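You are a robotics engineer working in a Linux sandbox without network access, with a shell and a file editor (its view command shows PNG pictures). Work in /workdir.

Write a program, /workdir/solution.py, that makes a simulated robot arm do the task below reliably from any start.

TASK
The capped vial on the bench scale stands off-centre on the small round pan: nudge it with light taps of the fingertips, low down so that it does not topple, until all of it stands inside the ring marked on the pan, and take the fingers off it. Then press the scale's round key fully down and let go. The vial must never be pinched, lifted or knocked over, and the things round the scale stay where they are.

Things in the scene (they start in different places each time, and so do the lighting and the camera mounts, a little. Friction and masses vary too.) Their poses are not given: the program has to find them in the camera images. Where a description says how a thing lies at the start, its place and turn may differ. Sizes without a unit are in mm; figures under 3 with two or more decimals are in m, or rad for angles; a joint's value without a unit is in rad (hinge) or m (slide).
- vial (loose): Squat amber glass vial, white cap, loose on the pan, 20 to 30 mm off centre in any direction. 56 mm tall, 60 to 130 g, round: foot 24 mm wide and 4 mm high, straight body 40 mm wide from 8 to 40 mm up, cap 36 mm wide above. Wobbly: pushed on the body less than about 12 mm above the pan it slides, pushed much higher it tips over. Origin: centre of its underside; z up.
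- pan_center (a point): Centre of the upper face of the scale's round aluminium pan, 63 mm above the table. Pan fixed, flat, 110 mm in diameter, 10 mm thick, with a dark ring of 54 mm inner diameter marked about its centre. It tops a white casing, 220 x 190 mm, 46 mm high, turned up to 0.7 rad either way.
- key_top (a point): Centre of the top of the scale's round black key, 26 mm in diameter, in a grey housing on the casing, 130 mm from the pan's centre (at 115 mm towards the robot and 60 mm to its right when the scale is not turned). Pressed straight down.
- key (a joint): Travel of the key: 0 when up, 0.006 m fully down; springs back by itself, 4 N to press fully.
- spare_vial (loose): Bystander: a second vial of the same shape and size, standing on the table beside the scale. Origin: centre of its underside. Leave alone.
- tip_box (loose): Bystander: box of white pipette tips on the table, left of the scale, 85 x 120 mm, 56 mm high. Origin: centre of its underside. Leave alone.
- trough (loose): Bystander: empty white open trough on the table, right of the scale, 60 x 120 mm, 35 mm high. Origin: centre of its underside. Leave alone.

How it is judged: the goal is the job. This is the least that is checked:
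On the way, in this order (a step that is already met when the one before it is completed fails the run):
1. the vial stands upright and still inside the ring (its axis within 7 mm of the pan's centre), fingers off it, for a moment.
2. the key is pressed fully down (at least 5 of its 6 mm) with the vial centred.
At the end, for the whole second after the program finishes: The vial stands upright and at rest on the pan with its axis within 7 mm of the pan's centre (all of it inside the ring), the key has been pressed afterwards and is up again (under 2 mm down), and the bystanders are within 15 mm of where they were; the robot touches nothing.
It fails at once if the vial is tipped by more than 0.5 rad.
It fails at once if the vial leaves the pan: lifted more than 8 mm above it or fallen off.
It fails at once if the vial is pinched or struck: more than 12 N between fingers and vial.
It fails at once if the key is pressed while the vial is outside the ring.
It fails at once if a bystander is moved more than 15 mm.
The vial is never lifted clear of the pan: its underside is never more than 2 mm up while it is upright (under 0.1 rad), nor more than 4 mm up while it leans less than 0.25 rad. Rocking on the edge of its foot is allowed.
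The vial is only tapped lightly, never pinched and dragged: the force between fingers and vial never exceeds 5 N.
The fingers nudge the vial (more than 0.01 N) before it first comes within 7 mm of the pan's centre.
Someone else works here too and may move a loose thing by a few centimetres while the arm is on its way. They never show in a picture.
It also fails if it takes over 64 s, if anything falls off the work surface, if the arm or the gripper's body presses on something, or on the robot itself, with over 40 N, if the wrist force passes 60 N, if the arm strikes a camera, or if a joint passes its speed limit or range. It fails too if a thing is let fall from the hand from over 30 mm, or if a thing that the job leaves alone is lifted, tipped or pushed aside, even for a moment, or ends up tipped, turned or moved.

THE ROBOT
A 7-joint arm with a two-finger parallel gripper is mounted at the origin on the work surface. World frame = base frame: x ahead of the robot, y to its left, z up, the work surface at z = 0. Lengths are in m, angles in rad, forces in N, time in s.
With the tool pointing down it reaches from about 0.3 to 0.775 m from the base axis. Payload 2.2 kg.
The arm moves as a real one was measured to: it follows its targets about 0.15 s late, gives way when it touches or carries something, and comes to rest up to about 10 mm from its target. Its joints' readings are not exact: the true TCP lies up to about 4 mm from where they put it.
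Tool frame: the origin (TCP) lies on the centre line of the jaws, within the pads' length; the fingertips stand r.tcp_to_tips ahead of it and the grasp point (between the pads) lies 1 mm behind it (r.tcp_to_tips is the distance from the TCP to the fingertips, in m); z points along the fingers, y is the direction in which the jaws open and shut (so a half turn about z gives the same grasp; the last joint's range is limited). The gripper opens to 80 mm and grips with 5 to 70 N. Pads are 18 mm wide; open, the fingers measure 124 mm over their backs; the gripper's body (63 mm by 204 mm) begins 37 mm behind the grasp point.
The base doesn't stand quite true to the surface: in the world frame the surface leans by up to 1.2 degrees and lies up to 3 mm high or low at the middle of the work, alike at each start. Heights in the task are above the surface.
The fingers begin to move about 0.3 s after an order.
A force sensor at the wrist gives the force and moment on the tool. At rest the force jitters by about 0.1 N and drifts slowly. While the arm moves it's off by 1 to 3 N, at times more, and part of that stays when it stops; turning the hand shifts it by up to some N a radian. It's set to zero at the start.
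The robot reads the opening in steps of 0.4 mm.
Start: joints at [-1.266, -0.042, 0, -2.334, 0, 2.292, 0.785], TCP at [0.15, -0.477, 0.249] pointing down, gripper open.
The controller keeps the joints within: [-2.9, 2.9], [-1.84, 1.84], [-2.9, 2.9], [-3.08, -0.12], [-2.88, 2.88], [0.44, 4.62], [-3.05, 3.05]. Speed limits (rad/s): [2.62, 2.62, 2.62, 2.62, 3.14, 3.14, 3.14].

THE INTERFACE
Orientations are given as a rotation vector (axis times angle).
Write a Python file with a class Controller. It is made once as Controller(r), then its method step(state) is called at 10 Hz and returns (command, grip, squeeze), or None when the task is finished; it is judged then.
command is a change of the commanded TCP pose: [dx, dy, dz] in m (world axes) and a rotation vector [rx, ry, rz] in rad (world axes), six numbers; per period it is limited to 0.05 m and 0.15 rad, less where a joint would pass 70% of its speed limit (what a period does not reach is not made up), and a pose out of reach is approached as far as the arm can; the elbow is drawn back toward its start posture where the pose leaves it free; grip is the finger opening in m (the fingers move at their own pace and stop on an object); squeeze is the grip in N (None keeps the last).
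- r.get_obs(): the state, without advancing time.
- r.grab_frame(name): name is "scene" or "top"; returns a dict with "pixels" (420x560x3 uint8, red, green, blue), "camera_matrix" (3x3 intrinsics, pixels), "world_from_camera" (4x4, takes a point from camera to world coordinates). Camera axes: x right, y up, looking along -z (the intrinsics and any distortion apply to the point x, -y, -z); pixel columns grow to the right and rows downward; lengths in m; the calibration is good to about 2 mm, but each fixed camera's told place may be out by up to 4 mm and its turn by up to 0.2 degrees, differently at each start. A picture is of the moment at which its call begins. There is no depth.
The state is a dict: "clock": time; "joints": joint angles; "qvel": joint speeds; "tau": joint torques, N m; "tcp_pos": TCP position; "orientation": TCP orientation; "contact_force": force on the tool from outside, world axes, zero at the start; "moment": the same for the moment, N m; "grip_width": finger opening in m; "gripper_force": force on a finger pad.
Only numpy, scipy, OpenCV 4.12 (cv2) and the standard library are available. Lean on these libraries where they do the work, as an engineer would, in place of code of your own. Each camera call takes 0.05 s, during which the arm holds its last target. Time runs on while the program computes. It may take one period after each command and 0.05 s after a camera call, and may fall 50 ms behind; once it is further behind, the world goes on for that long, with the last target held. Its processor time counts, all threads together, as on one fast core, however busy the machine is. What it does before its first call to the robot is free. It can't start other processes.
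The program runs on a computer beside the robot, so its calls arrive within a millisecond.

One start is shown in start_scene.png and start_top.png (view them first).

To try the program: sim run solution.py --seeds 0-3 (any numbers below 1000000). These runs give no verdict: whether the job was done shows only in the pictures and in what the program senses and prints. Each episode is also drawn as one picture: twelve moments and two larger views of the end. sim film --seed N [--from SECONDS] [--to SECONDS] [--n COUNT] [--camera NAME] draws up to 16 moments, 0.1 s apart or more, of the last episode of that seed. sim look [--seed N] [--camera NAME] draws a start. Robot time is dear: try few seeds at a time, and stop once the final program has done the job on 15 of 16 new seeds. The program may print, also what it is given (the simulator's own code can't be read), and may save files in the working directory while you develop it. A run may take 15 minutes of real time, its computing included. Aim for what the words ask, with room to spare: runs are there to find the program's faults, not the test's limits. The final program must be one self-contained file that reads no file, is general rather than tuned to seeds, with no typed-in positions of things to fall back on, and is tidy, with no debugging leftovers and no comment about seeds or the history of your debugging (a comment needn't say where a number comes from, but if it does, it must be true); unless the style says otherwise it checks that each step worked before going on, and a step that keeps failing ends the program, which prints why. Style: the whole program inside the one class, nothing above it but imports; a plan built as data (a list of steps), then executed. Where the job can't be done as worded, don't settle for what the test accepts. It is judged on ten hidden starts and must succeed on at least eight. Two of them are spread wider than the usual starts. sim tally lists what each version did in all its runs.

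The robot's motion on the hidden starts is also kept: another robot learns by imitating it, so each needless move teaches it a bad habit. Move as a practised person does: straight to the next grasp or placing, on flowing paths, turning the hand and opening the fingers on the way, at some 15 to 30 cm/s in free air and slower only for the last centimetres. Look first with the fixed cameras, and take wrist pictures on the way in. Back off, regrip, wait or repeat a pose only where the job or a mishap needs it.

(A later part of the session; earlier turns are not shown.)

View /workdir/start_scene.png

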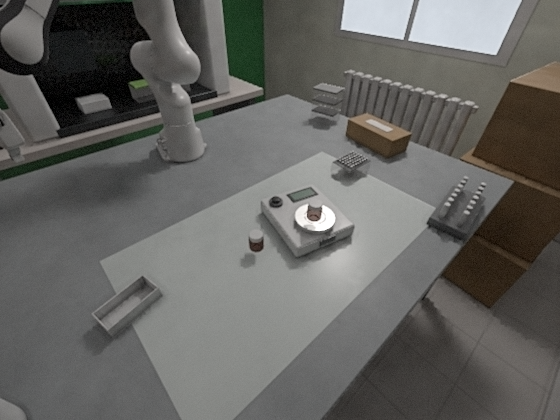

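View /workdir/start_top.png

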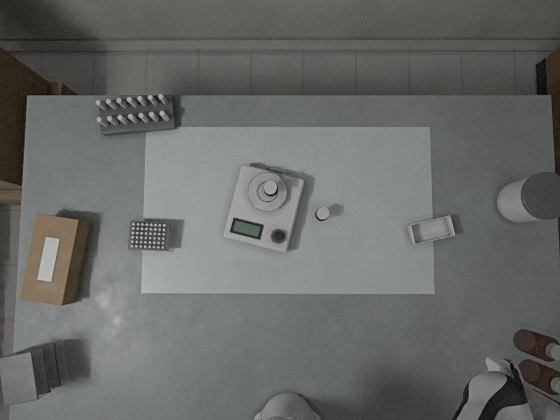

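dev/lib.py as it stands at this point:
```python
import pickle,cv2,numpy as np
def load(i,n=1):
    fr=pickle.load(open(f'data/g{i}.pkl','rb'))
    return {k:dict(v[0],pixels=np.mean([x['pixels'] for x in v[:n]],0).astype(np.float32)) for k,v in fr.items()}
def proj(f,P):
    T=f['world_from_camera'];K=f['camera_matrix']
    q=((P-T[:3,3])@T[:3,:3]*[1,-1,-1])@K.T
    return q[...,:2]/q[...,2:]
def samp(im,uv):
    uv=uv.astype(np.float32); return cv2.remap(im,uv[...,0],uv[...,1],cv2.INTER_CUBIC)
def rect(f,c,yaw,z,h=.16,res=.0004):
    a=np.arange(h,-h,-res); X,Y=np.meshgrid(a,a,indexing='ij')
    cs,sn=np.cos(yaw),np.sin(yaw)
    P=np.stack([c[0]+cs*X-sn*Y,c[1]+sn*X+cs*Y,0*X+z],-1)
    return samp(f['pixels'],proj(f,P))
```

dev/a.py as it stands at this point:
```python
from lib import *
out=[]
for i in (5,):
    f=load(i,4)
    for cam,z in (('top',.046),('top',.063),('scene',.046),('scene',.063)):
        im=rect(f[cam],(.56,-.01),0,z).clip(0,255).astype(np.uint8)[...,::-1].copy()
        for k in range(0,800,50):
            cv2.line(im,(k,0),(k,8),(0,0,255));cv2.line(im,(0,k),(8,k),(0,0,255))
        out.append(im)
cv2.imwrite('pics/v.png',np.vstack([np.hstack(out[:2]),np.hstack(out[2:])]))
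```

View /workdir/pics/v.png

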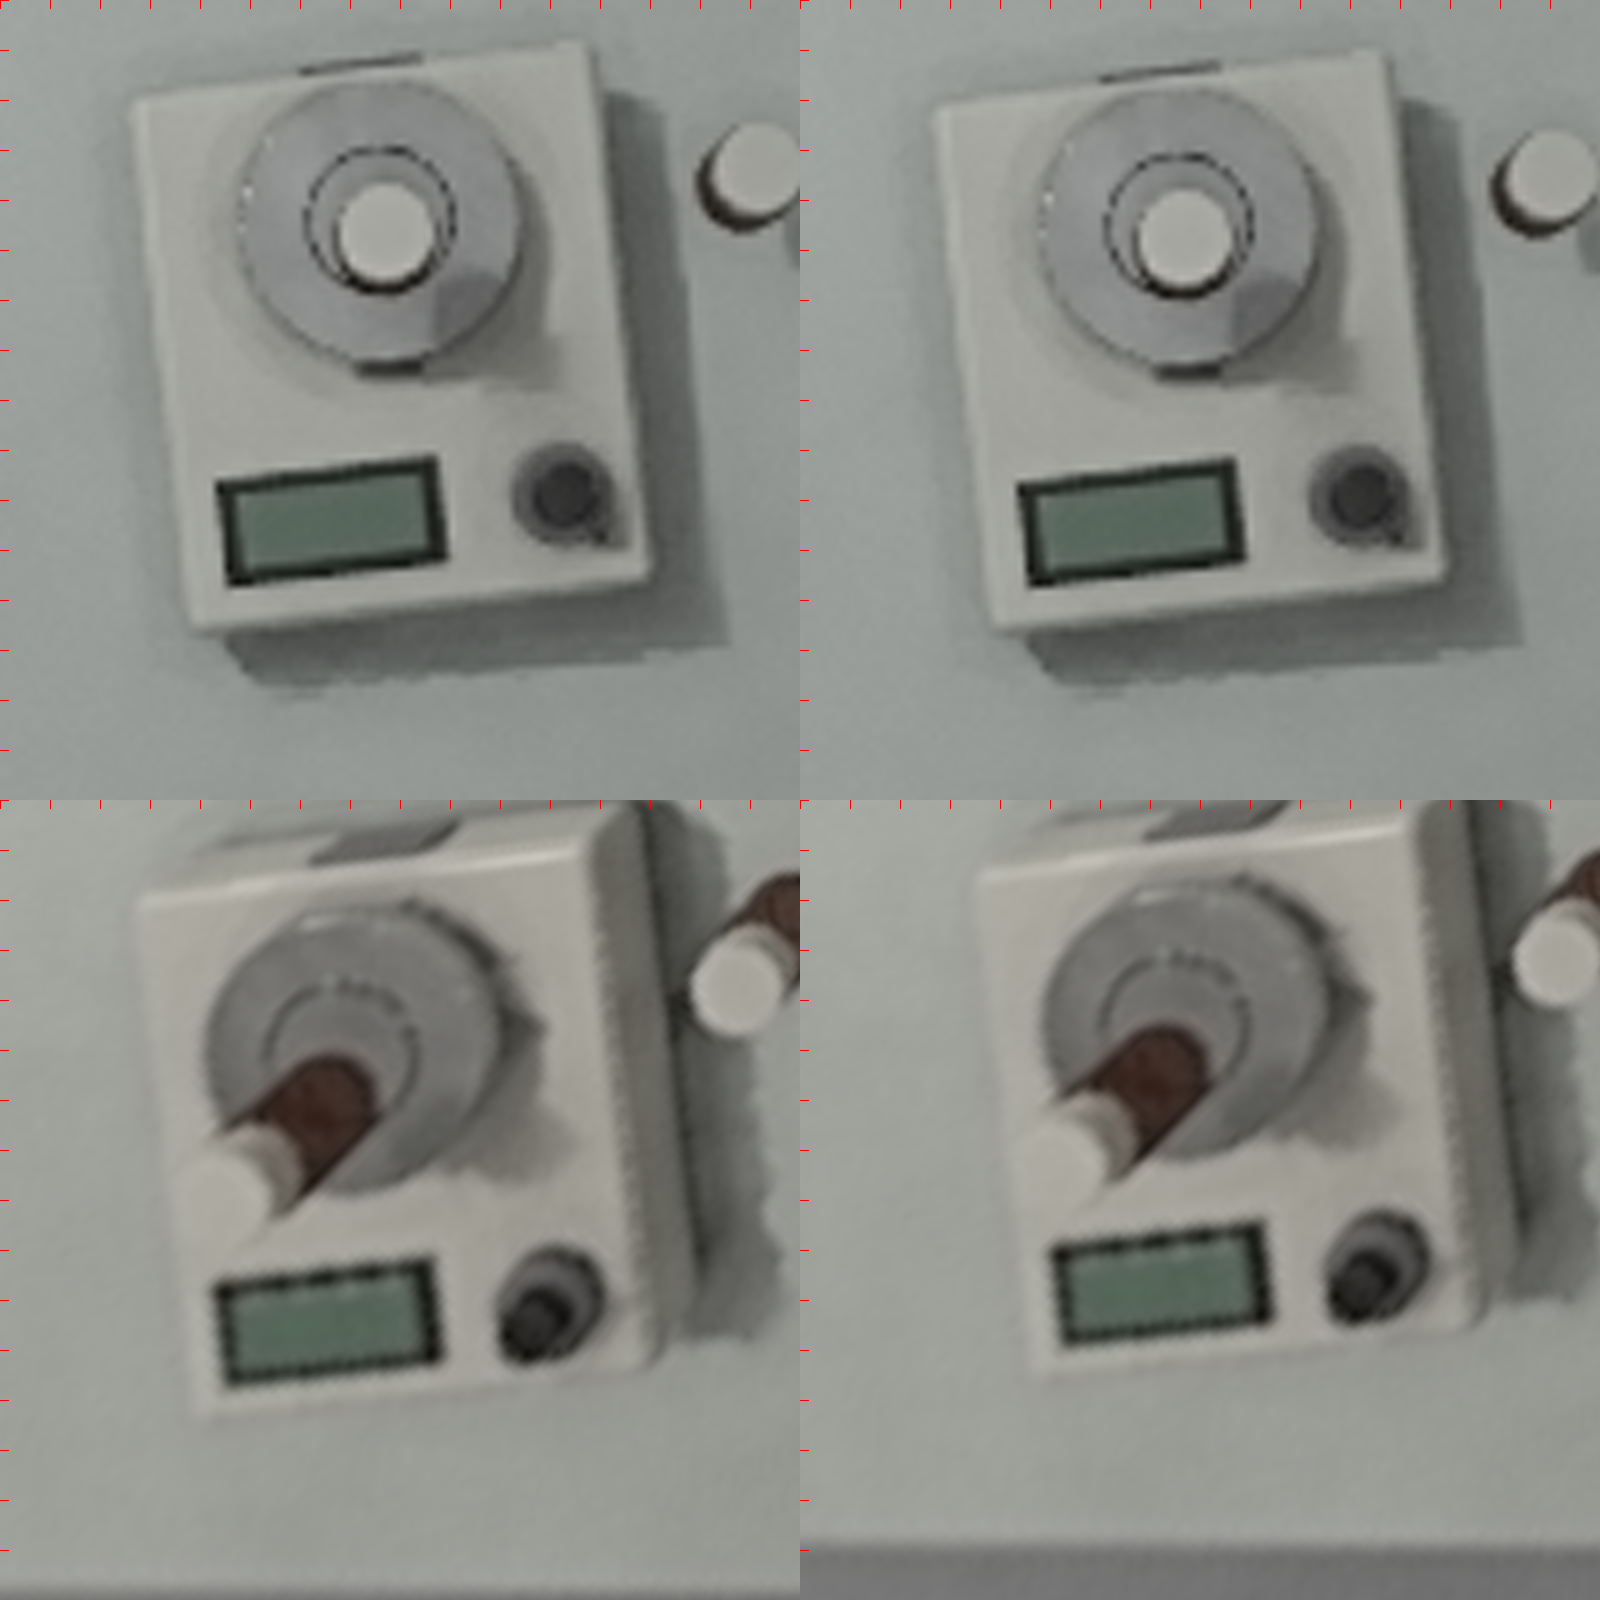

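```bash
cd /workdir; cat > dev/vis.py <<'E'
from lib import *
from scipy.optimize import minimize
import time
def rot(a): c,s=np.cos(a),np.sin(a); return np.array([[c,-s,0],[s,c,0],[0,0,1]])
def circle(c,r,z,n):
    a=np.arange(n)*2*np.pi/n; N=np.c_[np.cos(a),np.sin(a),0*a]
    return np.r_[c,z]+r*N, np.c_[-N[:,1],N[:,0],0*a], N
def box(c,hx,hy,z):
    P=[];T=[];N=[]
    for n,d,h in (((1,0),hx,hy),((-1,0),hx,hy),((0,1),hy,hx),((0,-1),hy,hx)):
        n=np.r_[n,0.];t=np.array([-n[1],n[0],0])
        for s in np.linspace(-h+.004,h-.004,int(h/.002)): P.append(np.r_[c,z]+d*n+s*t);T.append(t);N.append(n)
    return np.array(P),np.array(T),np.array(N)
def normals(f,P,T,N):
    u=proj(f,P);t=proj(f,P+1e-3*T)-u;n=np.c_[t[:,1],-t[:,0]];n/=np.linalg.norm(n,axis=1)[:,None]
    return n*np.sign(((proj(f,P+1e-3*N)-u)*n).sum(1))[:,None]
def coarse(f):
    res=.004
    X,Y=np.meshgrid(np.arange(.2,.95,res),np.arange(-.5,.5,res),indexing='ij')
    g=samp(np.log(f['pixels'].mean(2)+10),proj(f,np.stack([X,Y,0*X+.05],-1)))
    a=np.arange(-25,26)*res; A,B=np.meshgrid(a,a,indexing='ij'); best=(-1,)
    for yaw in np.arange(-1,1.01,.1):
        x=np.cos(yaw)*A+np.sin(yaw)*B; y=-np.sin(yaw)*A+np.cos(yaw)*B
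        d=np.maximum(abs(x)-.021,abs(y-.032)-.044); k=np.hypot(x,y+.06)
        t=np.select([d<-.006,d<0,k<.013,k<.02],[-.5,-1.2,-1,-.5],0.)
        m=(d<.012)|(k<.03); t=(t-t[m].mean())*m
        R=cv2.matchTemplate(g,t.astype(np.float32),cv2.TM_CCOEFF_NORMED,mask=m.astype(np.float32)); R=np.nan_to_num(R,posinf=0)
        i,j=np.unravel_index(R.argmax(),R.shape)
        if R[i,j]>best[0]: best=(R[i,j],X[i+25,j+25]+.115*np.cos(yaw),Y[i+25,j+25]+.115*np.sin(yaw),yaw)
    return best
def S(im,uv): uv=uv.astype(np.float32); return cv2.remap(im,uv[...,0],uv[...,1],cv2.INTER_CUBIC)
def score(f,im,kind,P,n):
    u=proj(f,P)
    if u.ndim==2:u=u[None]
    if kind=='line': d=(S(im,u+1.5*n)+S(im,u-1.5*n))/2-S(im,u)
    else: d=S(im,u+.7*n)-S(im,u-.7*n)
    if kind=='any': d=abs(d)
    if kind=='light': d=-d
    return np.arcsinh(d/.1)
def feats(dx=-.115,dy=.032,zd=.047,zk=.066,rr=.0285,hx=.018,hy=.041):
    return dict(ring=('line',circle((0,0),rr,.063,60)),rim=('any',circle((0,0),.055,.063,90)),disp=('line',box((dx,dy),hx,hy,zd)),key=('dark',circle((-.115,-.06),.013,zk,24)))
def fit(f,p0,F,dz=0):
    im=np.log(cv2.GaussianBlur(f['pixels'].mean(2),(0,0),.5)+10)
    R=rot(p0[2]); ns={k:normals(f,v[1][0]@R.T+[p0[0],p0[1],0],v[1][1]@R.T,v[1][2]@R.T) for k,v in F.items()}
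    def sc(p,sh=np.zeros((1,1,3))): return sum(score(f,im,v[0],v[1][0]@rot(p[2]).T+[p[0],p[1],dz]+sh,ns[k]).sum(1) for k,v in F.items())
    a=np.arange(-.014,.0141,.002); G=np.array([[x,y,0] for x in a for y in a])[:,None]
    c=[]
    for dy in (-.06,-.03,0,.03,.06):
        p=np.array([p0[0]-.115*(np.cos(p0[2])-np.cos(p0[2]+dy)),p0[1]-.115*(np.sin(p0[2])-np.sin(p0[2]+dy)),p0[2]+dy]); s=sc(p,G); c.append((s.max(),*(p+G[s.argmax(),0])))
    p=np.array(max(c)[1:])
    r=minimize(lambda p:-sc(p)[0],p,method='Nelder-Mead',options=dict(initial_simplex=p+np.vstack([np.zeros(3),np.diag([.001,.001,.01])]),xatol=1e-4,fatol=.1))
    return r.x,-r.fun,im,ns
if __name__=='__main__':
  rows=[]
  for i in range(10):
    f=load(i,2);t=time.time();b=coarse(f['top']);t1=time.time();F=feats()
    o=[i,round(float(b[0]),2)]
    ps=[]
    for cam in('top','scene'):
        p,s,im,ns=fit(f[cam],b[1:],F); ps.append(p); o+=[np.round(p*1000,1),round(s)]
        # per-feature shift in scale frame
        a=np.arange(-.005,.0051,.00025); G=np.array([[x,y,0] for x in a for y in a])[:,None]
        rows.append([ (G[score(f[cam],im,v[0],(v[1][0]+G)@rot(p[2]).T+[p[0],p[1],0],ns[k]).sum(1).argmax(),0,:2]@(rot(p[2])[:2,:2].T if cam=='scene' else np.eye(2)))*1000 for k,v in F.items()])
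    print(*o,np.round((ps[1]-ps[0])*1000,1),round(t1-t,2),round(time.time()-t1,2))
  rows=np.array(rows); np.set_printoptions(precision=2,suppress=True)
  for c in (0,1): print(rows[c::2].mean(0),rows[c::2].std(0))
E
cd dev; ln -s ../data data; ln -s ../pics pics; python3 vis.py
```

```text
0 0.88 [ 655.5  -71.1 -673.6] 342 [ 647.3  -70.9 -664.9] 308 [-8.2  0.2  8.6] 0.18 0.19
1 0.87 [542.1  16.  635.5] 318 [548.2   6.3 661.6] 321 [ 6.1 -9.7 26.1] 0.17 0.18
2 0.82 [ 679.6    3.8 -566.4] 321 [ 674.1    3.9 -566.1] 295 [-5.4  0.1  0.2] 0.18 0.18
3 0.91 [ 666.6  -56.7 -284.7] 323 [ 667.4  -58.2 -286.2] 334 [ 0.8 -1.5 -1.5] 0.17 0.18
4 0.92 [ 652.4  -56.8 -592.7] 385 [ 652.1  -54.  -585.5] 236 [-0.3  2.8  7.2] 0.18 0.18
5 0.83 [629.8  -1.5 112.3] 380 [ 6.300e+02 -2.000e-01  1.233e+02] 335 [ 0.1  1.3 10.9] 0.17 0.18
6 0.89 [ 703.8  108.8 -384.4] 388 [ 705.2  111.1 -379.4] 322 [1.3 2.2 5. ] 0.18 0.17
7 0.84 [ 686.9 -119.5 -174.1] 319 [ 687.9 -116.2 -163.2] 282 [ 1.   3.2 10.9] 0.18 0.18
8 0.83 [639.8  60.6 385.8] 340 [632.5  61.9 419.6] 332 [-7.2  1.4 33.8] 0.18 0.18
9 0.91 [561.5 124.3 404.8] 396 [568.8 122.1 425.6] 318 [ 7.3 -2.2 20.7] 0.18 0.18
[[ 0.18 -0.32]
 [ 0.    0.48]
 [-0.27  0.45]
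 [-0.45 -0.8 ]] [[0.32 0.58]
 [0.84 0.85]
 [0.21 0.42]
 [1.55 1.33]]
[[-0.4  -0.02]
 [ 0.27 -0.83]
 [-0.07  1.27]
 [ 3.66 -2.9 ]] [[0.39 0.53]
 [1.16 1.38]
 [0.75 1.08]
 [1.12 1.15]]
```

```bash
cd /workdir; cat > dev/base.py <<'E'
import numpy as np, pickle, cv2
from scipy.spatial.transform import Rotation as Rot
class Controller:
    def __init__(s,r):
        s.r=r; s.st=r.get_obs(); s.p=s.st['tcp_pos'].copy(); s.R=Rot.from_rotvec(s.st['orientation']); s.g=0.0
        s.log=[]; s.fr=[]; s.tag=''; s.gen=s.run()
    def step(s,st):
        s.st=st
        try: p,R=next(s.gen)
        except StopIteration:
            pickle.dump((s.log,s.fr),open(f'data/{s.NAME}.pkl','wb')); return None
        c=np.r_[p-s.p,(R*s.R.inv()).as_rotvec()]; s.p=np.array(p,float);s.R=R
        s.log.append(dict(st,p=s.p.copy(),R=R.as_rotvec(),tag=s.tag))
        return c,s.g,20
    def ori(s,yaw,tilt=0): return Rot.from_euler('ZYX',[yaw,-tilt,np.pi])
    def go(s,p,R,T):
        p0,R0=s.p.copy(),s.R; R=R0 if R is None else R; w=(R*R0.inv()).as_rotvec(); n=int(round(T*10))
        for i in range(1,n+1):
            t=i/n;u=t**3*(10-15*t+6*t*t); yield p0+u*(np.array(p)-p0),Rot.from_rotvec(u*w)*R0
    def hold(s,T):
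        for i in range(int(T*10)): yield s.p,s.R
    def snap(s): s.fr.append((dict(s.st),{n:s.r.grab_frame(n) for n in('top','scene')}))
    def touch(s,d,v=.001,F=3,mx=60):
        d=np.array(d,float)
        yield from s.hold(.3)
        f0=s.st['contact_force'].copy()
        for i in range(mx):
            yield s.p+v*d,s.R
            if -(s.st['contact_force']-f0)@d>F: break
        yield from s.hold(.3)
        print(s.tag,np.round(s.st['tcp_pos']*1000,1),np.round(s.p*1000,1),np.round(s.st['contact_force']-f0,1),np.round(s.st['moment'],2),np.round(Rot.from_rotvec(s.st['orientation']).as_euler('ZYX',degrees=True),1))
E
cat dev/base.py > dev/e1.py; cat >> dev/e1.py <<'E'
    NAME='e1'
    def run(s):
        s.tag='a'
        yield from s.go([.45,-.05,.45],s.ori(0),3)
        yield from s.go([.58,0,.85],s.ori(0,np.pi/2),3.5); yield from s.hold(.6); s.snap()
        yield from s.go([.58,0,.85],s.R*Rot.from_rotvec([0,0,np.pi/2]),2.2); yield from s.hold(.6); s.snap()
        yield from s.go([.60,-.03,.45],s.ori(0,.3),4)
        # pan near (.630,-.001)
        yield from s.go([.63,-.20,.09],s.ori(0,0),2.5); yield from s.hold(1)
        s.tag='slow'
        for k in range(2):
            yield from s.go(s.p+[-.012,0,0],None,.6); yield from s.hold(.6)
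            yield from s.go(s.p+[.003,0,0],None,.2); yield from s.hold(.6)
        for k in range(15): yield s.p+[0,.0015,0],s.R
        yield from s.hold(.6)
        yield from s.go(s.p+[0,0,.003],None,.2); yield from s.hold(.6)
        yield from s.go(s.p+[0,0,-.003],None,.2); yield from s.hold(.6)
E
sed -i 's/\[.63,-.20,.09\]/[.63,-.25,.16]/' dev/e1.py
sim run dev/e1.py --seeds 7; ls pics
cat > dev/b.py <<'E'
import pickle,cv2,numpy as np
from scipy.spatial.transform import Rotation as Rot
from lib import *
np.set_printoptions(precision=1,suppress=True,linewidth=200)
log,fr=pickle.load(open('data/e1.pkl','rb'))
for l in log:
    if l['tag']=='slow' or round(l['clock']*10)%5==0: print('%.2f'%l['clock'],l['p']*1000,(l['tcp_pos']-l['p'])*1000,np.degrees((Rot.from_rotvec(l['orientation'])*Rot.from_rotvec(l['R']).inv()).as_rotvec()),np.round(l['contact_force'],2).tolist(),l['grip_width'])
out=[]
for k,(st,f) in enumerate(fr):
    R=Rot.from_rotvec(st['orientation']).as_matrix()
    a,b=np.meshgrid(np.arange(-.11,.11,.00025),np.arange(-.15,.03,.00025))
    P=st['tcp_pos']+a[...,None]*R[:,1-k]+b[...,None]*R[:,2]
    im=samp(f['top']['pixels'],proj(f['top'],P))[...,::-1].copy()
    for x in range(0,880,40): cv2.line(im,(x,0),(x,720),(0,0,255) if x==440 else (255,150,0),1) if x%80==40 else 0
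    for y in range(0,720,40): cv2.line(im,(0,y),(20,y),(0,0,255))
    cv2.line(im,(0,600),(880,600),(0,0,255))
    out.append(im)
cv2.imwrite('pics/v.png',np.hstack(out))
E
python3 dev/b.py
```

View /workdir/pics/v.png

```text
seed 7: ran (26.6 s)
  peaks (forces smoothed over 0.04 s; joint_speed as a share of its limit): {'wrist_N': 0.69, 'joint_speed': 0.35}
seed 7 drawn, picture: /workdir/pics/film_11_7.png
1 run
film_11_7.png
v.png
0.00 [ 149.8 -475.6  248.4] [-0.1 -0.1 -0.1] [ 0.  0. -0.] [0.0, 0.0, 0.0] 0.080514
0.50 [ 167.1 -451.1  260. ] [-13.2 -23.  -11.8] [ 0.   0.  -3.7] [-0.97, -0.26, 0.09] 0.064638
1.00 [ 228.2 -364.4  301.1] [-30.6 -59.8 -28.1] [ -0.2   0.6 -10. ] [-1.19, -1.27, -0.25] 0.014742000000000002
1.50 [ 318.6 -236.4  361.7] [-38.4 -71.5 -32.5] [ -0.7   0.6 -13. ] [0.25, 1.87, 0.65] 0.000378
2.00 [ 401.  -119.4  417.1] [-34.9 -54.1 -27.1] [ -1.7  -0.7 -11.1] [2.93, 0.13, -0.8] 0.000378
2.50 [444.2 -58.2 446.1] [-18.7 -22.5 -11.4] [-1.4 -1.9 -5.6] [1.34, 1.22, -0.73] 0.000378
3.00 [450.  -50.  450.1] [-0.7  0.  -2.6] [ 0.  -1.5 -1.5] [-0.61, -0.02, 0.12] 0.000378
3.50 [455.  -48.1 465.3] [ -4.7  -1.6 -14.1] [ 0.3  1.7 -0.5] [-1.18, 0.52, -0.25] 0.000378
4.00 [473.7 -40.9 523. ] [-10.8  -6.  -37.6] [0.2 9.2 0.4] [-0.06, 0.04, -0.22] 0.000378
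4.50 [504.6 -29.  618. ] [-17.2  -9.7 -52.9] [-1.5 13.2  0.4] [-1.88, 0.77, -1.51] 0.000378
5.00 [538.7 -15.9 723. ] [-18.5  -9.1 -55.4] [-1.8 13.4 -0. ] [-0.69, 1.0, 1.23] 0.000378
5.50 [565.5  -5.6 805.5] [-20.   -6.6 -44. ] [-1.7 10.3 -0.4] [-1.12, 0.89, 0.42] 0.000378
6.00 [578.4  -0.6 845. ] [-10.   -3.6 -23.3] [-1.2  5.4 -0.2] [-1.34, 0.04, -0.76] 0.000378
6.50 [580.   0. 850.] [-3.2 -2.  -8.6] [-0.7  2.1  0. ] [-1.37, 0.25, -0.41] 0.000378
7.00 [580.   0. 850.] [-3.  -1.9 -7.7] [-0.6  2.  -0. ] [-1.48, 0.3, -0.76] 0.000378
7.50 [580.   0. 850.] [-2.9 -1.9 -7.7] [-4.3  2.   0.1] [-1.56, 0.32, -0.83] 0.000378
8.00 [580.   0. 850.] [-2.9 -1.1 -7.8] [-18.6   2.    0.4] [-1.78, 0.04, 0.44] 0.000378
8.50 [580.   0. 850.] [-2.2 -0.1 -7.3] [-22.6   1.7   0.6] [-1.43, 0.72, -0.41] 0.000378
9.00 [580.   0. 850.] [-1.1 -0.6 -6.8] [-11.3   1.4   0.2] [-0.79, 0.58, -0.29] 0.000378
9.50 [580.   0. 850.] [-1.  -0.7 -6.6] [-1.3  1.4  0. ] [-1.7, -0.63, 0.13] 0.000378
10.00 [580.   -0.  849.9] [-1.8 -1.9 -5.1] [-0.4  1.4 -0.2] [-1.43, 0.06, 0.04] 0.000378
10.50 [580.3  -0.5 843.6] [-1.6 -1.6  1.3] [ 0.7  0.5 -0.9] [-1.42, -0.36, 0.27] 0.000378
11.00 [582.1  -3.1 808.6] [ 0.5 -1.9 20.4] [ 5.1 -2.9 -4.2] [-0.26, 0.81, -0.07] 0.000378
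11.50 [585.5  -8.3 739.9] [ 7.1 -2.1 37.2] [ 7.9 -5.5 -7.7] [-1.45, 0.32, 0.16] 0.000378
12.00 [590. -15. 650.] [ 4.7 -1.4 42.8] [ 9.7 -6.3 -9.1] [-1.66, 0.47, -0.57] 0.000378
12.50 [594.5 -21.7 560.1] [-3.4  3.2 40.2] [10.4 -6.3 -8. ] [-2.87, -0.15, 0.2] 0.000378
13.00 [597.9 -26.9 491.4] [-4.2  4.8 26.3] [ 8.  -5.1 -5.8] [-0.47, 0.5, -0.04] 0.000378
13.50 [599.7 -29.5 456.4] [-2.7  3.7  9.7] [ 4.2 -2.8 -3.1] [-1.09, 0.59, -0.66] 0.000378
14.00 [600. -30. 450.] [-2.   1.9 -1.3] [ 1.5 -1.1 -1. ] [-1.23, 0.38, -0.57] 0.000378
14.50 [601.7 -42.7 433.2] [-3.7 11.7 13.1] [ 1.  -1.8 -0.7] [-1.3, 0.22, -0.36] 0.000378
15.00 [609.5 -99.8 357.9] [-10.1  30.7  43. ] [-0.6 -1.8 -0.9] [-1.51, 0.83, 0.12] 0.000378
15.50 [ 620.5 -180.2  252.1] [-17.   38.2  49.5] [-0.7 -1.9 -0.9] [-1.49, 1.54, -0.46] 0.000378
16.00 [ 628.3 -237.3  176.8] [-15.9  21.9  29.9] [-1.  -0.7 -0.8] [-3.4, 1.88, 0.8] 0.000378
16.50 [ 630. -250.  160.] [-7.2  2.1  2.7] [-0.7  0.1 -0.8] [-0.57, 0.38, 0.1] 0.000378
17.00 [ 630. -250.  160.] [-3.8  1.9  1. ] [ 0.  -0.3 -0.9] [-0.9, 0.05, 0.05] 0.000378
17.50 [ 630. -250.  160.] [-3.5  1.8  0.6] [ 0.2 -0.3 -0.4] [-1.01, 0.38, -0.34] 0.000378
17.60 [ 629.6 -250.   160. ] [-3.   1.8  0.6] [ 0.2 -0.3 -0.4] [-0.93, 0.33, -0.15] 0.000378
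17.70 [ 627.5 -250.   160. ] [-0.9  1.8  0.5] [ 0.2 -0.3 -0.3] [-0.94, 0.47, -0.19] 0.000378
17.80 [ 624. -250.  160.] [2.5 1.7 0.4] [ 0.2 -0.3 -0.2] [-0.99, 0.54, 0.06] 0.000378
17.90 [ 620.5 -250.   160. ] [5.7 1.2 0.3] [ 0.2 -0.3 -0.1] [-0.52, 0.68, -0.27] 0.000378
18.00 [ 618.4 -250.   160. ] [ 7.2  0.2 -0. ] [ 0.2 -0.2 -0.1] [-0.23, 0.45, 0.84] 0.000378
18.10 [ 618. -250.  160.] [ 5.9 -0.9 -1.4] [ 0.3 -0.  -0.2] [-0.68, 0.69, -0.43] 0.000378
18.20 [ 618. -250.  160.] [ 3.9 -1.6 -3.1] [ 0.3  0.2 -0.2] [-0.6, 0.17, -0.09] 0.000378
18.30 [ 618. -250.  160.] [ 3.  -1.7 -4.1] [ 0.4  0.3 -0.2] [-1.13, 0.19, -0.03] 0.000378
18.40 [ 618. -250.  160.] [ 3.  -1.5 -4.1] [ 0.4  0.3 -0.1] [-1.04, 0.47, 0.18] 0.000378
18.50 [ 618. -250.  160.] [ 3.2 -1.3 -3.8] [ 0.4  0.3 -0. ] [-0.75, 0.23, 0.13] 0.000378
18.60 [ 618. -250.  160.] [ 3.2 -1.3 -3.6] [0.4 0.3 0. ] [-0.87, 0.36, -0.18] 0.000378
18.70 [ 618. -250.  160.] [ 3.1 -1.3 -3.6] [0.4 0.3 0.1] [-1.19, 0.49, -0.09] 0.000378
18.80 [ 619.5 -250.   160. ] [ 1.6 -1.4 -3.7] [0.4 0.3 0.1] [-0.64, 0.61, 0.03] 0.000378
18.90 [ 621. -250.  160.] [ 0.1 -1.4 -3.7] [0.5 0.3 0.2] [-1.02, 0.4, -0.19] 0.000378
19.00 [ 621. -250.  160.] [ 0.2 -1.1 -3.8] [0.5 0.3 0.2] [-0.94, 0.07, -0.31] 0.000378
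19.10 [ 621. -250.  160.] [ 0.4 -0.5 -3.8] [0.5 0.3 0.3] [-0.05, -0.21, -0.14] 0.000378
19.20 [ 621. -250.  160.] [ 0.6 -0.  -3.9] [0.5 0.3 0.4] [-0.59, 0.45, -0.35] 0.000378
19.30 [ 621. -250.  160.] [ 0.5 -0.  -3.9] [0.5 0.3 0.4] [-0.69, 0.18, -0.09] 0.000378
19.40 [ 621. -250.  160.] [ 0.5 -0.2 -3.9] [0.5 0.3 0.4] [-0.84, 0.06, -0.3] 0.000378
19.50 [ 621. -250.  160.] [ 0.4 -0.3 -3.9] [0.5 0.3 0.4] [-0.98, 0.16, -0.38] 0.000378
19.60 [ 620.6 -250.   160. ] [ 0.9 -0.2 -3.9] [0.5 0.3 0.4] [-0.84, 0.52, -0.21] 0.000378
19.70 [ 618.5 -250.   160. ] [ 3.  -0.2 -3.9] [0.5 0.3 0.4] [-0.76, 0.27, -0.25] 0.000378
19.80 [ 615. -250.  160.] [ 6.4 -0.3 -3.8] [0.5 0.3 0.4] [-1.04, 0.2, -0.35] 0.000378
19.90 [ 611.5 -250.   160. ] [ 9.7 -0.7 -3.8] [0.5 0.3 0.4] [-0.71, 0.53, 0.02] 0.000378
20.00 [ 609.4 -250.   160. ] [10.5 -1.5 -4. ] [0.5 0.3 0.4] [-0.76, 0.38, 0.06] 0.000378
20.10 [ 609. -250.  160.] [ 7.9 -2.  -4.3] [0.6 0.5 0.3] [-1.55, 0.88, 0.33] 0.000378
20.20 [ 609. -250.  160.] [ 4.6 -2.  -4.2] [0.7 0.7 0.2] [-0.86, 1.17, 0.12] 0.000378
20.30 [ 609. -250.  160.] [ 2.6 -1.6 -3.5] [0.7 0.8 0.2] [-1.29, 0.55, 0.4] 0.000378
20.40 [ 609. -250.  160.] [ 1.9 -1.  -2.9] [0.8 0.8 0.2] [-0.98, 0.57, -0.27] 0.000378
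20.50 [ 609. -250.  160.] [ 1.7 -0.6 -2.8] [0.8 0.8 0.2] [-1.17, 0.48, -0.03] 0.000378
20.60 [ 609. -250.  160.] [ 1.5 -0.5 -3. ] [0.8 0.9 0.3] [-0.87, 0.27, 0.28] 0.000378
20.70 [ 609. -250.  160.] [ 1.4 -0.6 -3.1] [0.8 0.9 0.3] [-1.03, 0.29, 0.16] 0.000378
20.80 [ 610.5 -250.   160. ] [-0.1 -0.6 -3.1] [0.8 0.9 0.3] [-0.57, 0.46, 0.13] 0.000378
20.90 [ 612. -250.  160.] [-1.6 -0.6 -3.1] [0.8 0.9 0.3] [-1.08, 0.52, 0.03] 0.000378
21.00 [ 612. -250.  160.] [-1.5 -0.3 -3.1] [0.8 0.9 0.4] [-0.85, 0.72, -0.04] 0.000378
21.10 [ 612. -250.  160.] [-1.1  0.2 -3.1] [0.8 0.8 0.4] [-1.03, 0.17, 0.11] 0.000378
21.20 [ 612. -250.  160.] [-0.8  0.6 -3.1] [0.8 0.8 0.4] [-0.96, 0.27, -0.03] 0.000378
21.30 [ 612. -250.  160.] [-0.8  0.6 -3.1] [0.8 0.8 0.4] [-0.89, 0.2, 0.06] 0.000378
21.40 [ 612. -250.  160.] [-0.9  0.5 -3.1] [0.8 0.8 0.4] [-1.1, 0.22, -0.02] 0.000378
21.50 [ 612. -250.  160.] [-0.9  0.4 -3.1] [0.8 0.8 0.4] [-1.18, 0.23, 0.16] 0.000378
21.60 [ 612.  -248.5  160. ] [-0.9 -1.1 -3.1] [0.8 0.8 0.4] [-1.16, 0.05, 0.11] 0.000378
21.70 [ 612. -247.  160.] [-0.9 -2.5 -3.1] [0.8 0.8 0.4] [-1.0, -0.2, 0.22] 0.000378
21.80 [ 612.  -245.5  160. ] [-0.7 -3.5 -3.1] [0.8 0.8 0.4] [-0.96, -0.2, 0.09] 0.000378
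21.90 [ 612. -244.  160.] [-0.1 -3.6 -3.1] [0.8 0.8 0.4] [-0.93, -0.02, 0.48] 0.000378
22.00 [ 612.  -242.5  160. ] [ 0.4 -3.7 -3.2] [0.9 0.8 0.4] [-0.95, 0.61, 0.32] 0.000378
22.10 [ 612. -241.  160.] [ 0.9 -3.9 -3.2] [0.9 0.8 0.4] [-0.67, 0.24, 0.22] 0.000378
22.20 [ 612.  -239.5  160. ] [ 1.4 -4.3 -3.2] [0.9 0.8 0.4] [-0.91, 0.57, 0.38] 0.000378
22.30 [ 612. -238.  160.] [ 1.7 -4.6 -3.3] [1.  0.8 0.4] [-1.04, 0.05, -0.0] 0.000378
22.40 [ 612.  -236.5  160. ] [ 1.8 -4.7 -3.4] [1.  0.8 0.4] [-0.68, 0.14, -0.01] 0.000378
22.50 [ 612. -235.  160.] [ 1.8 -4.8 -3.4] [1.  0.8 0.4] [-1.06, -0.21, 0.05] 0.000378
22.60 [ 612.  -233.5  160. ] [ 1.7 -4.8 -3.3] [1.1 0.8 0.4] [-1.25, -0.08, 0.33] 0.000378
22.70 [ 612. -232.  160.] [ 1.6 -4.9 -3.3] [1.1 0.8 0.4] [-0.53, 0.32, -0.4] 0.000378
22.80 [ 612.  -230.5  160. ] [ 1.6 -5.  -3.2] [1.1 0.8 0.4] [-0.57, 0.38, 0.32] 0.000378
22.90 [ 612. -229.  160.] [ 1.6 -5.1 -3.3] [1.2 0.8 0.4] [-0.87, 0.74, 0.09] 0.000378
23.00 [ 612.  -227.5  160. ] [ 1.5 -5.1 -3.3] [1.2 0.8 0.4] [-1.47, 0.03, -0.15] 0.000378
23.10 [ 612.  -227.5  160. ] [ 1.5 -3.7 -3.3] [1.2 0.8 0.4] [-1.02, 0.39, -0.3] 0.000378
23.20 [ 612.  -227.5  160. ] [ 1.4 -2.4 -3.3] [1.3 0.8 0.4] [-0.68, 0.86, 0.07] 0.000378
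23.30 [ 612.  -227.5  160. ] [ 1.4 -1.5 -3.2] [1.3 0.8 0.4] [-0.94, 0.38, -0.33] 0.000378
23.40 [ 612.  -227.5  160. ] [ 1.3 -1.4 -3.1] [1.3 0.8 0.4] [-1.14, 0.04, -0.22] 0.000378
23.50 [ 612.  -227.5  160. ] [ 1.2 -1.4 -3.1] [1.3 0.8 0.4] [-1.04, 0.17, -0.26] 0.000378
23.60 [ 612.  -227.5  160. ] [ 1.2 -1.5 -3.1] [1.3 0.8 0.3] [-0.86, 0.3, -0.26] 0.000378
23.70 [ 612.  -227.5  161.5] [ 1.2 -1.4 -4.6] [1.3 0.8 0.3] [-0.99, 0.45, -0.15] 0.000378
23.80 [ 612.  -227.5  163. ] [ 1.2 -1.5 -6.1] [1.3 0.8 0.3] [-0.85, 0.35, -0.33] 0.000378
23.90 [ 612.  -227.5  163. ] [ 1.3 -1.5 -5.6] [1.2 0.7 0.3] [-0.77, 0.37, -0.81] 0.000378
24.00 [ 612.  -227.5  163. ] [ 1.7 -1.6 -4.3] [1.2 0.6 0.3] [-0.69, 0.64, -0.4] 0.000378
24.10 [ 612.  -227.5  163. ] [ 1.9 -1.7 -3. ] [1.2 0.5 0.4] [-0.86, -0.12, -0.12] 0.000378
24.20 [ 612.  -227.5  163. ] [ 1.8 -1.7 -2.7] [1.1 0.5 0.4] [-0.75, -0.04, 0.16] 0.000378
24.30 [ 612.  -227.5  163. ] [ 1.6 -1.6 -3. ] [1.2 0.6 0.4] [-0.97, 0.2, 0.32] 0.000378
24.40 [ 612.  -227.5  163. ] [ 1.5 -1.6 -3.1] [1.2 0.6 0.4] [-1.02, 0.53, -0.19] 0.000378
24.50 [ 612.  -227.5  161.5] [ 1.5 -1.6 -1.6] [1.2 0.6 0.4] [-1.0, 0.3, -0.14] 0.000378
24.60 [ 612.  -227.5  160. ] [ 1.5 -1.6 -0.1] [1.2 0.6 0.4] [-0.81, 0.18, 0.09] 0.000378
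24.70 [ 612.  -227.5  160. ] [ 1.1 -1.5 -0.5] [1.2 0.6 0.4] [-1.12, 0.13, 0.21] 0.000378
24.80 [ 612.  -227.5  160. ] [ 0.4 -1.2 -1.3] [1.2 0.7 0.3] [-1.03, 0.25, 0.11] 0.000378
24.90 [ 612.  -227.5  160. ] [-0.1 -1.  -1.9] [1.2 0.8 0.3] [-0.82, 0.09, -0.28] 0.000378
25.00 [ 612.  -227.5  160. ] [-0.1 -1.  -1.9] [1.2 0.8 0.3] [-0.63, 0.45, 0.06] 0.000378
25.10 [ 612.  -227.5  160. ] [-0.1 -1.  -1.9] [1.2 0.8 0.3] [-0.68, 0.17, 0.16] 0.000378
25.20 [ 612.  -227.5  160. ] [-0.1 -1.  -1.9] [1.2 0.8 0.3] [-0.44, 0.24, 0.15] 0.000378
```

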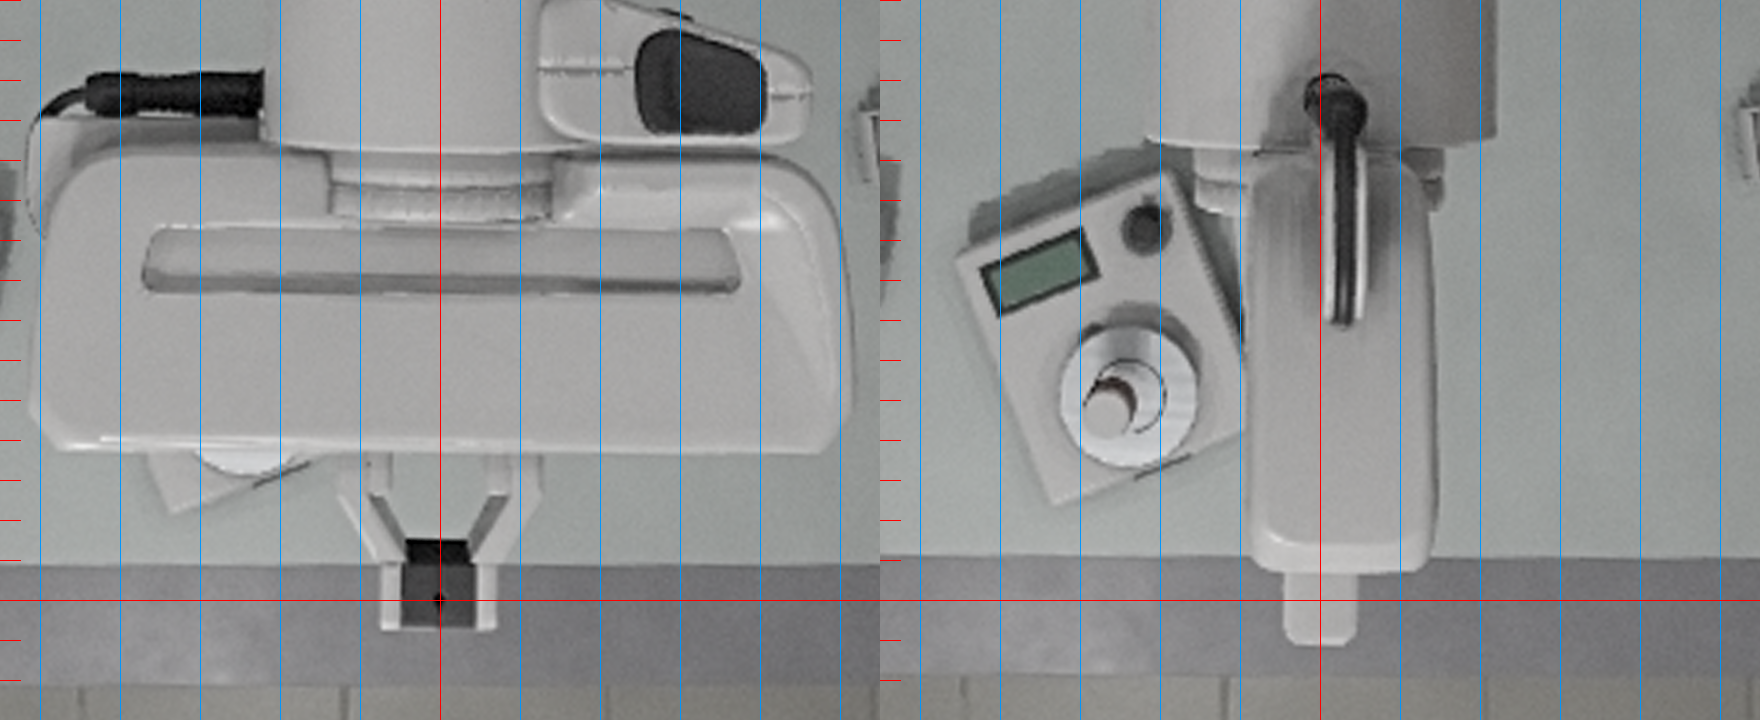

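```bash
cd /workdir; cat >> dev/lib.py <<'E'
from scipy.spatial.transform import Rotation as Rot
DH=[(0,.333,0),(0,0,-1),(0,.316,1),(.0825,0,1),(-.0825,.384,-1),(0,0,1),(.088,0,1)]
def fk(q):
    T=np.eye(4);fs=[]
    for (a,d,al),t in zip(DH,q):
        ca,sa=np.cos(al*np.pi/2),np.sin(al*np.pi/2);c,s=np.cos(t),np.sin(t)
        T=T@np.array([[c,-s,0,a],[s*ca,c*ca,-sa,-d*sa],[s*sa,c*sa,ca,d*ca],[0,0,0,1]]);fs.append(T)
    p=T[:3,3]+.2104*T[:3,2];R=Rot.from_matrix(T[:3,:3])*Rot.from_rotvec([0,0,-np.pi/4])
    J=np.array([np.r_[np.cross(F[:3,2],p-F[:3,3]),F[:3,2]] for F in fs]).T
    return p,R,J
E
cat > dev/c.py <<'E'
from lib import *
import matplotlib
E
python3 dev/c.py; cat > dev/c.py <<'E'
from lib import *
np.set_printoptions(precision=1,suppress=True,linewidth=200)
log,fr=pickle.load(open('data/e1.pkl','rb'))
for i,l in enumerate(log):
    p,R,J=fk(l['joints'])
    if i%60==0: print('fk',(p-l['tcp_pos'])*1000,(R.inv()*Rot.from_rotvec(l['orientation'])).as_rotvec()*1000)
    if i and (i>160 and i%2==0 or i%5==0):
        m=log[i-1]; e=np.r_[m['p']-l['tcp_pos'],(Rot.from_rotvec(m['R'])*Rot.from_rotvec(l['orientation']).inv()).as_rotvec()]
        k=[0,1,3,4,5,6]
        print('%.1f'%l['clock'],np.linalg.solve(J[:,k],e)*1000,'v',(l['qvel']*1000).round(),'q3 %.4f'%l['joints'][2])
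E
python3 dev/c.py
```

```text
fk [ 0.  -0.   0.8] [ 0. -0.  0.]
0.5 [ 20.6 -41.9 -29.1   0.7 -12.3 -15.7] v [ 49. -15.  51. -21.   2.  -5.  -1.] q3 0.0058
1.0 [  59.7 -108.8  -67.4   21.5  -39.7  -63.5] v [ 242. -442.  175. -220.   10. -231. -108.] q3 0.0615
1.5 [ 97.  -85.7 -20.3  31.4 -65.8 -69.2] v [ 490. -418.  233.   -6.  162. -372. -140.] q3 0.1683
2.0 [ 81.9  20.9  67.9  14.4 -71.8 -50. ] v [ 471.    5.  165.  315.   61. -245.  -74.] q3 0.2733
2.5 [ 35.6  59.2  77.6  -2.2 -58.4 -31.7] v [ 280.  232.    5.  321.   -0. -116.  -48.] q3 0.3205
3.0 [  2.2  19.8  29.4 -11.2 -35.6 -17.4] v [ 137.   49. -112.   44.  -43.  -27.    1.] q3 0.3061
3.5 [  3.4   4.4  22.9  -6.1 -12.1  -2.1] v [ 123.    1. -109.   43.  -11.   -2.   -1.] q3 0.2497
4.0 [  1.8 -43.1  -9.1  20.8  66.7   3.6] v [ 126. -124. -103.   64.    1.  236.   -2.] q3 0.1964
4.5 [  2.1 -34.6  -7.6  52.  115.7   2. ] v [ 126. -134.  -79.   55.   76.  560.   26.] q3 0.1512
5.0 [ 13.    2.1   8.2  44.2 145.1   3.4] v [118.  -0. -30.  72.  49. 761.  30.] q3 0.1249
5.5 [ 18.   51.7  48.1  28.6 129.3   3.9] v [ 90. 211.  -9. 202.  -1. 649.  23.] q3 0.1175
fk [-0.8  0.   0.1] [0. 0. 0.]
6.0 [12.  42.6 44.2  5.8 76.1 12. ] v [ 51. 160. -10. 172.  -2. 298.  11.] q3 0.1136
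6.5 [ 5.1 19.4 20.  -9.8 36.9 19.4] v [ 37.  22. -29.  28. -39.  27.  35.] q3 0.1045
7.0 [ 4.5 17.9 17.6 -9.9 35.1 19.3] v [ 28.  -1. -28.  -3. -39.   1.  29.] q3 0.0895
7.6 [ 4.6 17.6 17.4 -6.4 35.1 67.9] v [ -1.   2.  -2.  -2.   1.   2. 180.] q3 0.0798
8.1 [  3.2  17.4  17.7   2.8  34.6 228.2] v [-143.    3.  147.    9.  220.    1.  826.] q3 0.0928
8.6 [  4.7  14.5  16.4   7.   27.8 254.4] v [-220.    1.  202.   21.  241.   -1. 1101.] q3 0.1948
9.1 [  5.2  11.1  14.4   5.   21.8 117. ] v [-41.   4.  34.   8.  31.   0. 621.] q3 0.2582
9.6 [ 4.9 10.9 13.8 -0.4 22.2 11.8] v [-3.  1. -5. -3. -0.  0. 65.] q3 0.2597
10.2 [ 7.4 11.8 10.5  3.3 25.5  0.2] v [ 45.   9. -37.  -2. -41.  -3.  29.] q3 0.2266
10.7 [  14.2    1.3   -4.1   83.9    7.7 -113.1] v [ 262.    5. -223.  -51.  -18.    2.  -27.] q3 0.1716
11.2 [  22.2  -26.3  -23.8  219.7  -58.3 -287.3] v [ 532.   -3. -462.  -86.  172. -184. -629.] q3 -0.0137
11.7 [  -2.8  -28.   -27.9  126.6 -101.5 -237.3] v [ 307.  -63. -347. -138.   32. -489. -697.] q3 -0.2264
fk [-0.6 -0.2  0.4] [ 0. -0.  0.]
12.2 [ -19.    18.1   10.2   -6.4 -107.2 -141.1] v [  44.   26. -145.  -75.  -87. -552. -634.] q3 -0.3467
12.7 [-13.5  45.5  39.7 -57.2 -88.9 -86.9] v [ -16.  190.  -13.    1. -259. -318. -419.] q3 -0.3831
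13.2 [ -1.1  40.9  39.9 -59.2 -59.2 -45.4] v [-116.  187.  120.   33. -238. -156. -227.] q3 -0.3615
13.7 [  0.9  23.   31.8 -33.3 -39.1 -19.8] v [-103.   72.  113.   16. -107.  -51.  -83.] q3 -0.3013
14.2 [  0.2  15.   27.4 -16.4 -29.8  -7.8] v [-89.  -2.  86.   3.   1.  -7. -12.] q3 -0.2526
14.7 [-19.2  30.8   9.4   7.5  -4.9 -37.5] v [-125.  127.    9.   -3.    1.    2. -108.] q3 -0.2246
15.2 [-39.7  67.5  11.2  46.8  44.  -77.1] v [-256.  355.   -2.   -3.  122.  138. -315.] q3 -0.2244
15.7 [-32.8 102.2  73.3  46.2   9.7 -70.8] v [-245.  510.   -1.  234.   91.   61. -277.] q3 -0.2259
16.2 [-13.9  60.9  64.9  37.   -9.9 -44.8] v [-178.  313.   84.  246.    2.   -1.  -81.] q3 -0.2043
16.4 [ -6.4  36.1  46.   26.6 -13.7 -33.4] v [-118.  162.   78.  147.    1.   -0.  -32.] q3 -0.1885
16.6 [ -2.2  19.4  30.1  16.  -14.1 -25.3] v [-70.  41.  73.  54.  -0.   1.   1.] q3 -0.1739
16.7 [ -1.8  17.   26.8  11.1 -13.8 -22.4] v [-58.   2.  65.  18.   0.  -0.   1.] q3 -0.1672
16.8 [ -1.8  16.5  25.4   6.6 -13.5 -19.7] v [-51.   0.  58.  13.  -0.   1.   1.] q3 -0.1610
17.0 [ -1.5  15.6  24.4  -1.3 -13.1 -14.6] v [-54.  -2.  55.   2. -13.   1.  -0.] q3 -0.1495
17.2 [ -1.   14.9  23.6  -3.9 -12.6  -9.9] v [-47.  -1.  52.   3. -30.  -1.  -1.] q3 -0.1384
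17.4 [ -0.7  14.2  22.8  -5.  -12.2  -5.4] v [-43.   1.  49.   1. -31.  -4.   0.] q3 -0.1281
17.6 [ -0.5  13.6  22.1  -5.8 -11.8  -1.4] v [-41.  -2.  41.   1. -27.   1.   1.] q3 -0.1188
17.7 [ -0.5  12.2  19.9  -6.2 -10.9   0.2] v [-38.   0.  42.   3. -26.  -1.  -2.] q3 -0.1144
17.8 [-1.1  6.4 10.5 -6.9 -6.9  0.8] v [-37.  -2.  36.   1. -26.   1.  -0.] q3 -0.1103
18.0 [ -1.3 -12.4 -20.4  -7.5   6.1  -0. ] v [-44.   1.  24. -15. -23.  -2.  -3.] q3 -0.1037
fk [ 0.  -0.   0.8] [0. 0. 0.]
18.2 [  1.6 -19.3 -24.8  -6.8  10.8   0.9] v [-37.  -1.  31. -32. -23.   1.  -0.] q3 -0.0983
18.4 [  2.1 -19.3 -22.7  -7.3  11.    3.7] v [-24.  -6.  30.   0. -18.  -1.   2.] q3 -0.0918
18.6 [  1.6 -18.6 -22.6  -7.7  11.1   6.1] v [-26.  -6.  26.  -3. -16.  -0.   2.] q3 -0.0860
18.7 [  1.8 -18.5 -22.5  -7.9  11.2   7.2] v [-25.  -2.  26.  -2. -19.   0.  -2.] q3 -0.0832
18.8 [  1.9 -18.6 -22.5  -8.1  11.3   8.4] v [-24.   2.  24.   2. -14.   4.   1.] q3 -0.0805
19.0 [  2.8 -10.8  -9.2  -8.5   6.   12.2] v [-19.  -1.  26.  -0. -12.   2.   1.] q3 -0.0752
19.2 [  1.3 -11.   -9.3  -9.1   6.1  13.8] v [-17.  -1.  22.   1. -18.  -1.   8.] q3 -0.0703
19.4 [  1.5 -11.   -9.3  -9.    6.2  14.3] v [-20.   1.  21.  -1. -15.   2.   6.] q3 -0.0664
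19.6 [  1.6 -11.   -9.3  -9.2   6.2  14.5] v [-14.   0.  22.  -0. -16.  -1.   8.] q3 -0.0624
19.7 [  1.3 -12.1 -11.2  -9.3   7.   14.3] v [-12.  -0.  16.  -2. -12.  -1.  11.] q3 -0.0606
19.8 [  0.5 -17.6 -20.5  -9.4  10.9  13.2] v [-14.  -1.  14.   2. -13.  -1.   7.] q3 -0.0590
20.0 [ -0.5 -34.  -48.2  -9.2  23.5  10.1] v [-29. -35.   8. -64. -13.  -2.  -0.] q3 -0.0569
20.2 [  2.1 -28.2 -39.4  -8.6  27.6   9.5] v [-25. -71.  13. -97. -10.  -5.  -1.] q3 -0.0548
20.4 [  2.3 -18.9 -27.8  -9.   27.5  10.8] v [ -8. -19.  11. -23.  -9.   1.  -2.] q3 -0.0515
20.6 [  1.7 -18.  -26.2  -9.2  27.5  11.8] v [-8. -4. 11.  0. -7. -2.  0.] q3 -0.0491
20.7 [  1.9 -18.  -26.   -9.2  27.5  12.3] v [-12.  -1.  10.  -1.  -5.   1.   1.] q3 -0.0481
20.8 [  2.  -18.1 -26.1  -9.2  27.5  12.7] v [-13.  -1.   9.   1.  -7.  -0.   0.] q3 -0.0470
21.0 [  3.1 -10.4 -13.1  -9.4  22.2  15.3] v [-2.  1. 15.  1. -6.  2.  2.] q3 -0.0446
21.2 [  1.4 -10.4 -13.1  -9.7  21.3  14.5] v [-3.  2.  5.  2. -7.  2.  6.] q3 -0.0423
21.4 [  1.6 -10.4 -13.1  -9.5  21.2  14.6] v [-10.   5.   7.  -2.  -6.   2.   2.] q3 -0.0410
21.6 [  1.8 -10.4 -13.1  -9.6  21.2  14.8] v [-7.  2. 11. -1. -4.  1.  3.] q3 -0.0393
21.7 [  3.8 -12.1 -15.8  -9.6  22.3  16.8] v [-5.  2.  5. -1. -6. -2.  8.] q3 -0.0385
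21.8 [  5.  -13.7 -18.4 -10.   23.4  18.2] v [ 1.  2. 17. -1. -7.  2. 19.] q3 -0.0373
22.0 [  5.  -16.9 -23.7 -11.5  25.6  19.3] v [ -1.  -2.  23.  -2. -13.   2.  30.] q3 -0.0325
22.2 [  5.5 -20.  -28.9 -12.7  27.7  20.4] v [-1.  2. 19. -3. -4.  2. 22.] q3 -0.0283
22.4 [  6.  -22.2 -32.3 -14.1  29.8  21.6] v [ -3. -10.  19. -16.  -5.  -1.  22.] q3 -0.0242
22.6 [  6.5 -22.5 -33.1 -15.5  31.6  22.9] v [  1. -16.  22. -24. -10.   5.  25.] q3 -0.0199
22.7 [  6.8 -22.3 -33.1 -16.2  31.9  23.5] v [  1. -13.  21. -26.  -7.   8.  23.] q3 -0.0178
22.8 [  7.  -22.3 -33.  -17.   31.9  24.3] v [  0. -16.  21. -25.  -8.  11.  25.] q3 -0.0157
23.0 [  7.5 -22.2 -32.9 -18.5  31.9  25.7] v [  2. -16.  24. -26.  -6.  10.  22.] q3 -0.0114
23.2 [  6.  -20.7 -30.3 -20.   30.9  25. ] v [  3. -13.  16. -22.  -5.   9.  20.] q3 -0.0074
23.4 [  4.7 -19.  -27.7 -20.1  29.7  23.8] v [ 0. -5.  0. -6. -1.  3. -4.] q3 -0.0064
23.6 [  4.8 -18.8 -27.4 -20.   29.4  23.7] v [-2. -2.  1. -1.  1.  3.  1.] q3 -0.0064
23.7 [  4.8 -18.8 -27.3 -20.   29.4  23.7] v [-1. -1. -1. -0. -1. -2.  1.] q3 -0.0064
23.8 [  4.8 -21.2 -26.9 -20.   26.5  23.7] v [-1. -4. -2.  2. -3. -2.  0.] q3 -0.0064
24.0 [  4.8 -20.7 -26.4 -20.   23.7  23.7] v [  1. -25.  -0.   1.   1.  -1.   4.] q3 -0.0064
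fk [ 0.  -0.   0.8] [0. 0. 0.]
24.2 [  4.8 -17.7 -25.4 -20.   23.7  23.7] v [-1. -2. -3. -6.  3.  3.  0.] q3 -0.0064
24.4 [  4.7 -17.7 -24.5 -19.9  23.7  23.7] v [-2. -0.  3.  4. -4. -1.  1.] q3 -0.0064
24.6 [  4.8 -15.4 -25.  -19.7  26.5  23.5] v [ 3. -0. -1. -2.  0.  1. -1.] q3 -0.0064
24.7 [  4.8 -13.  -24.6 -19.7  29.3  23.5] v [  3.   3.   3. -12.  -1.   1.   1.] q3 -0.0064
24.8 [  4.8 -13.  -22.6 -19.6  29.2  23.4] v [  0.   1.   2. -23.  -3.   4.  -1.] q3 -0.0064
25.0 [  4.8 -13.  -20.9 -19.5  28.4  23.4] v [-3. -3.  3.  1.  1.  1. -1.] q3 -0.0064
25.2 [  4.8 -13.  -20.9 -19.5  28.2  23.4] v [ 1. -3.  0.  0.  1.  0.  0.] q3 -0.0064
Traceback (most recent call last):
  File "/workdir/dev/c.py", line 2, in <module>
    import matplotlib
ModuleNotFoundError: No module named 'matplotlib'
```

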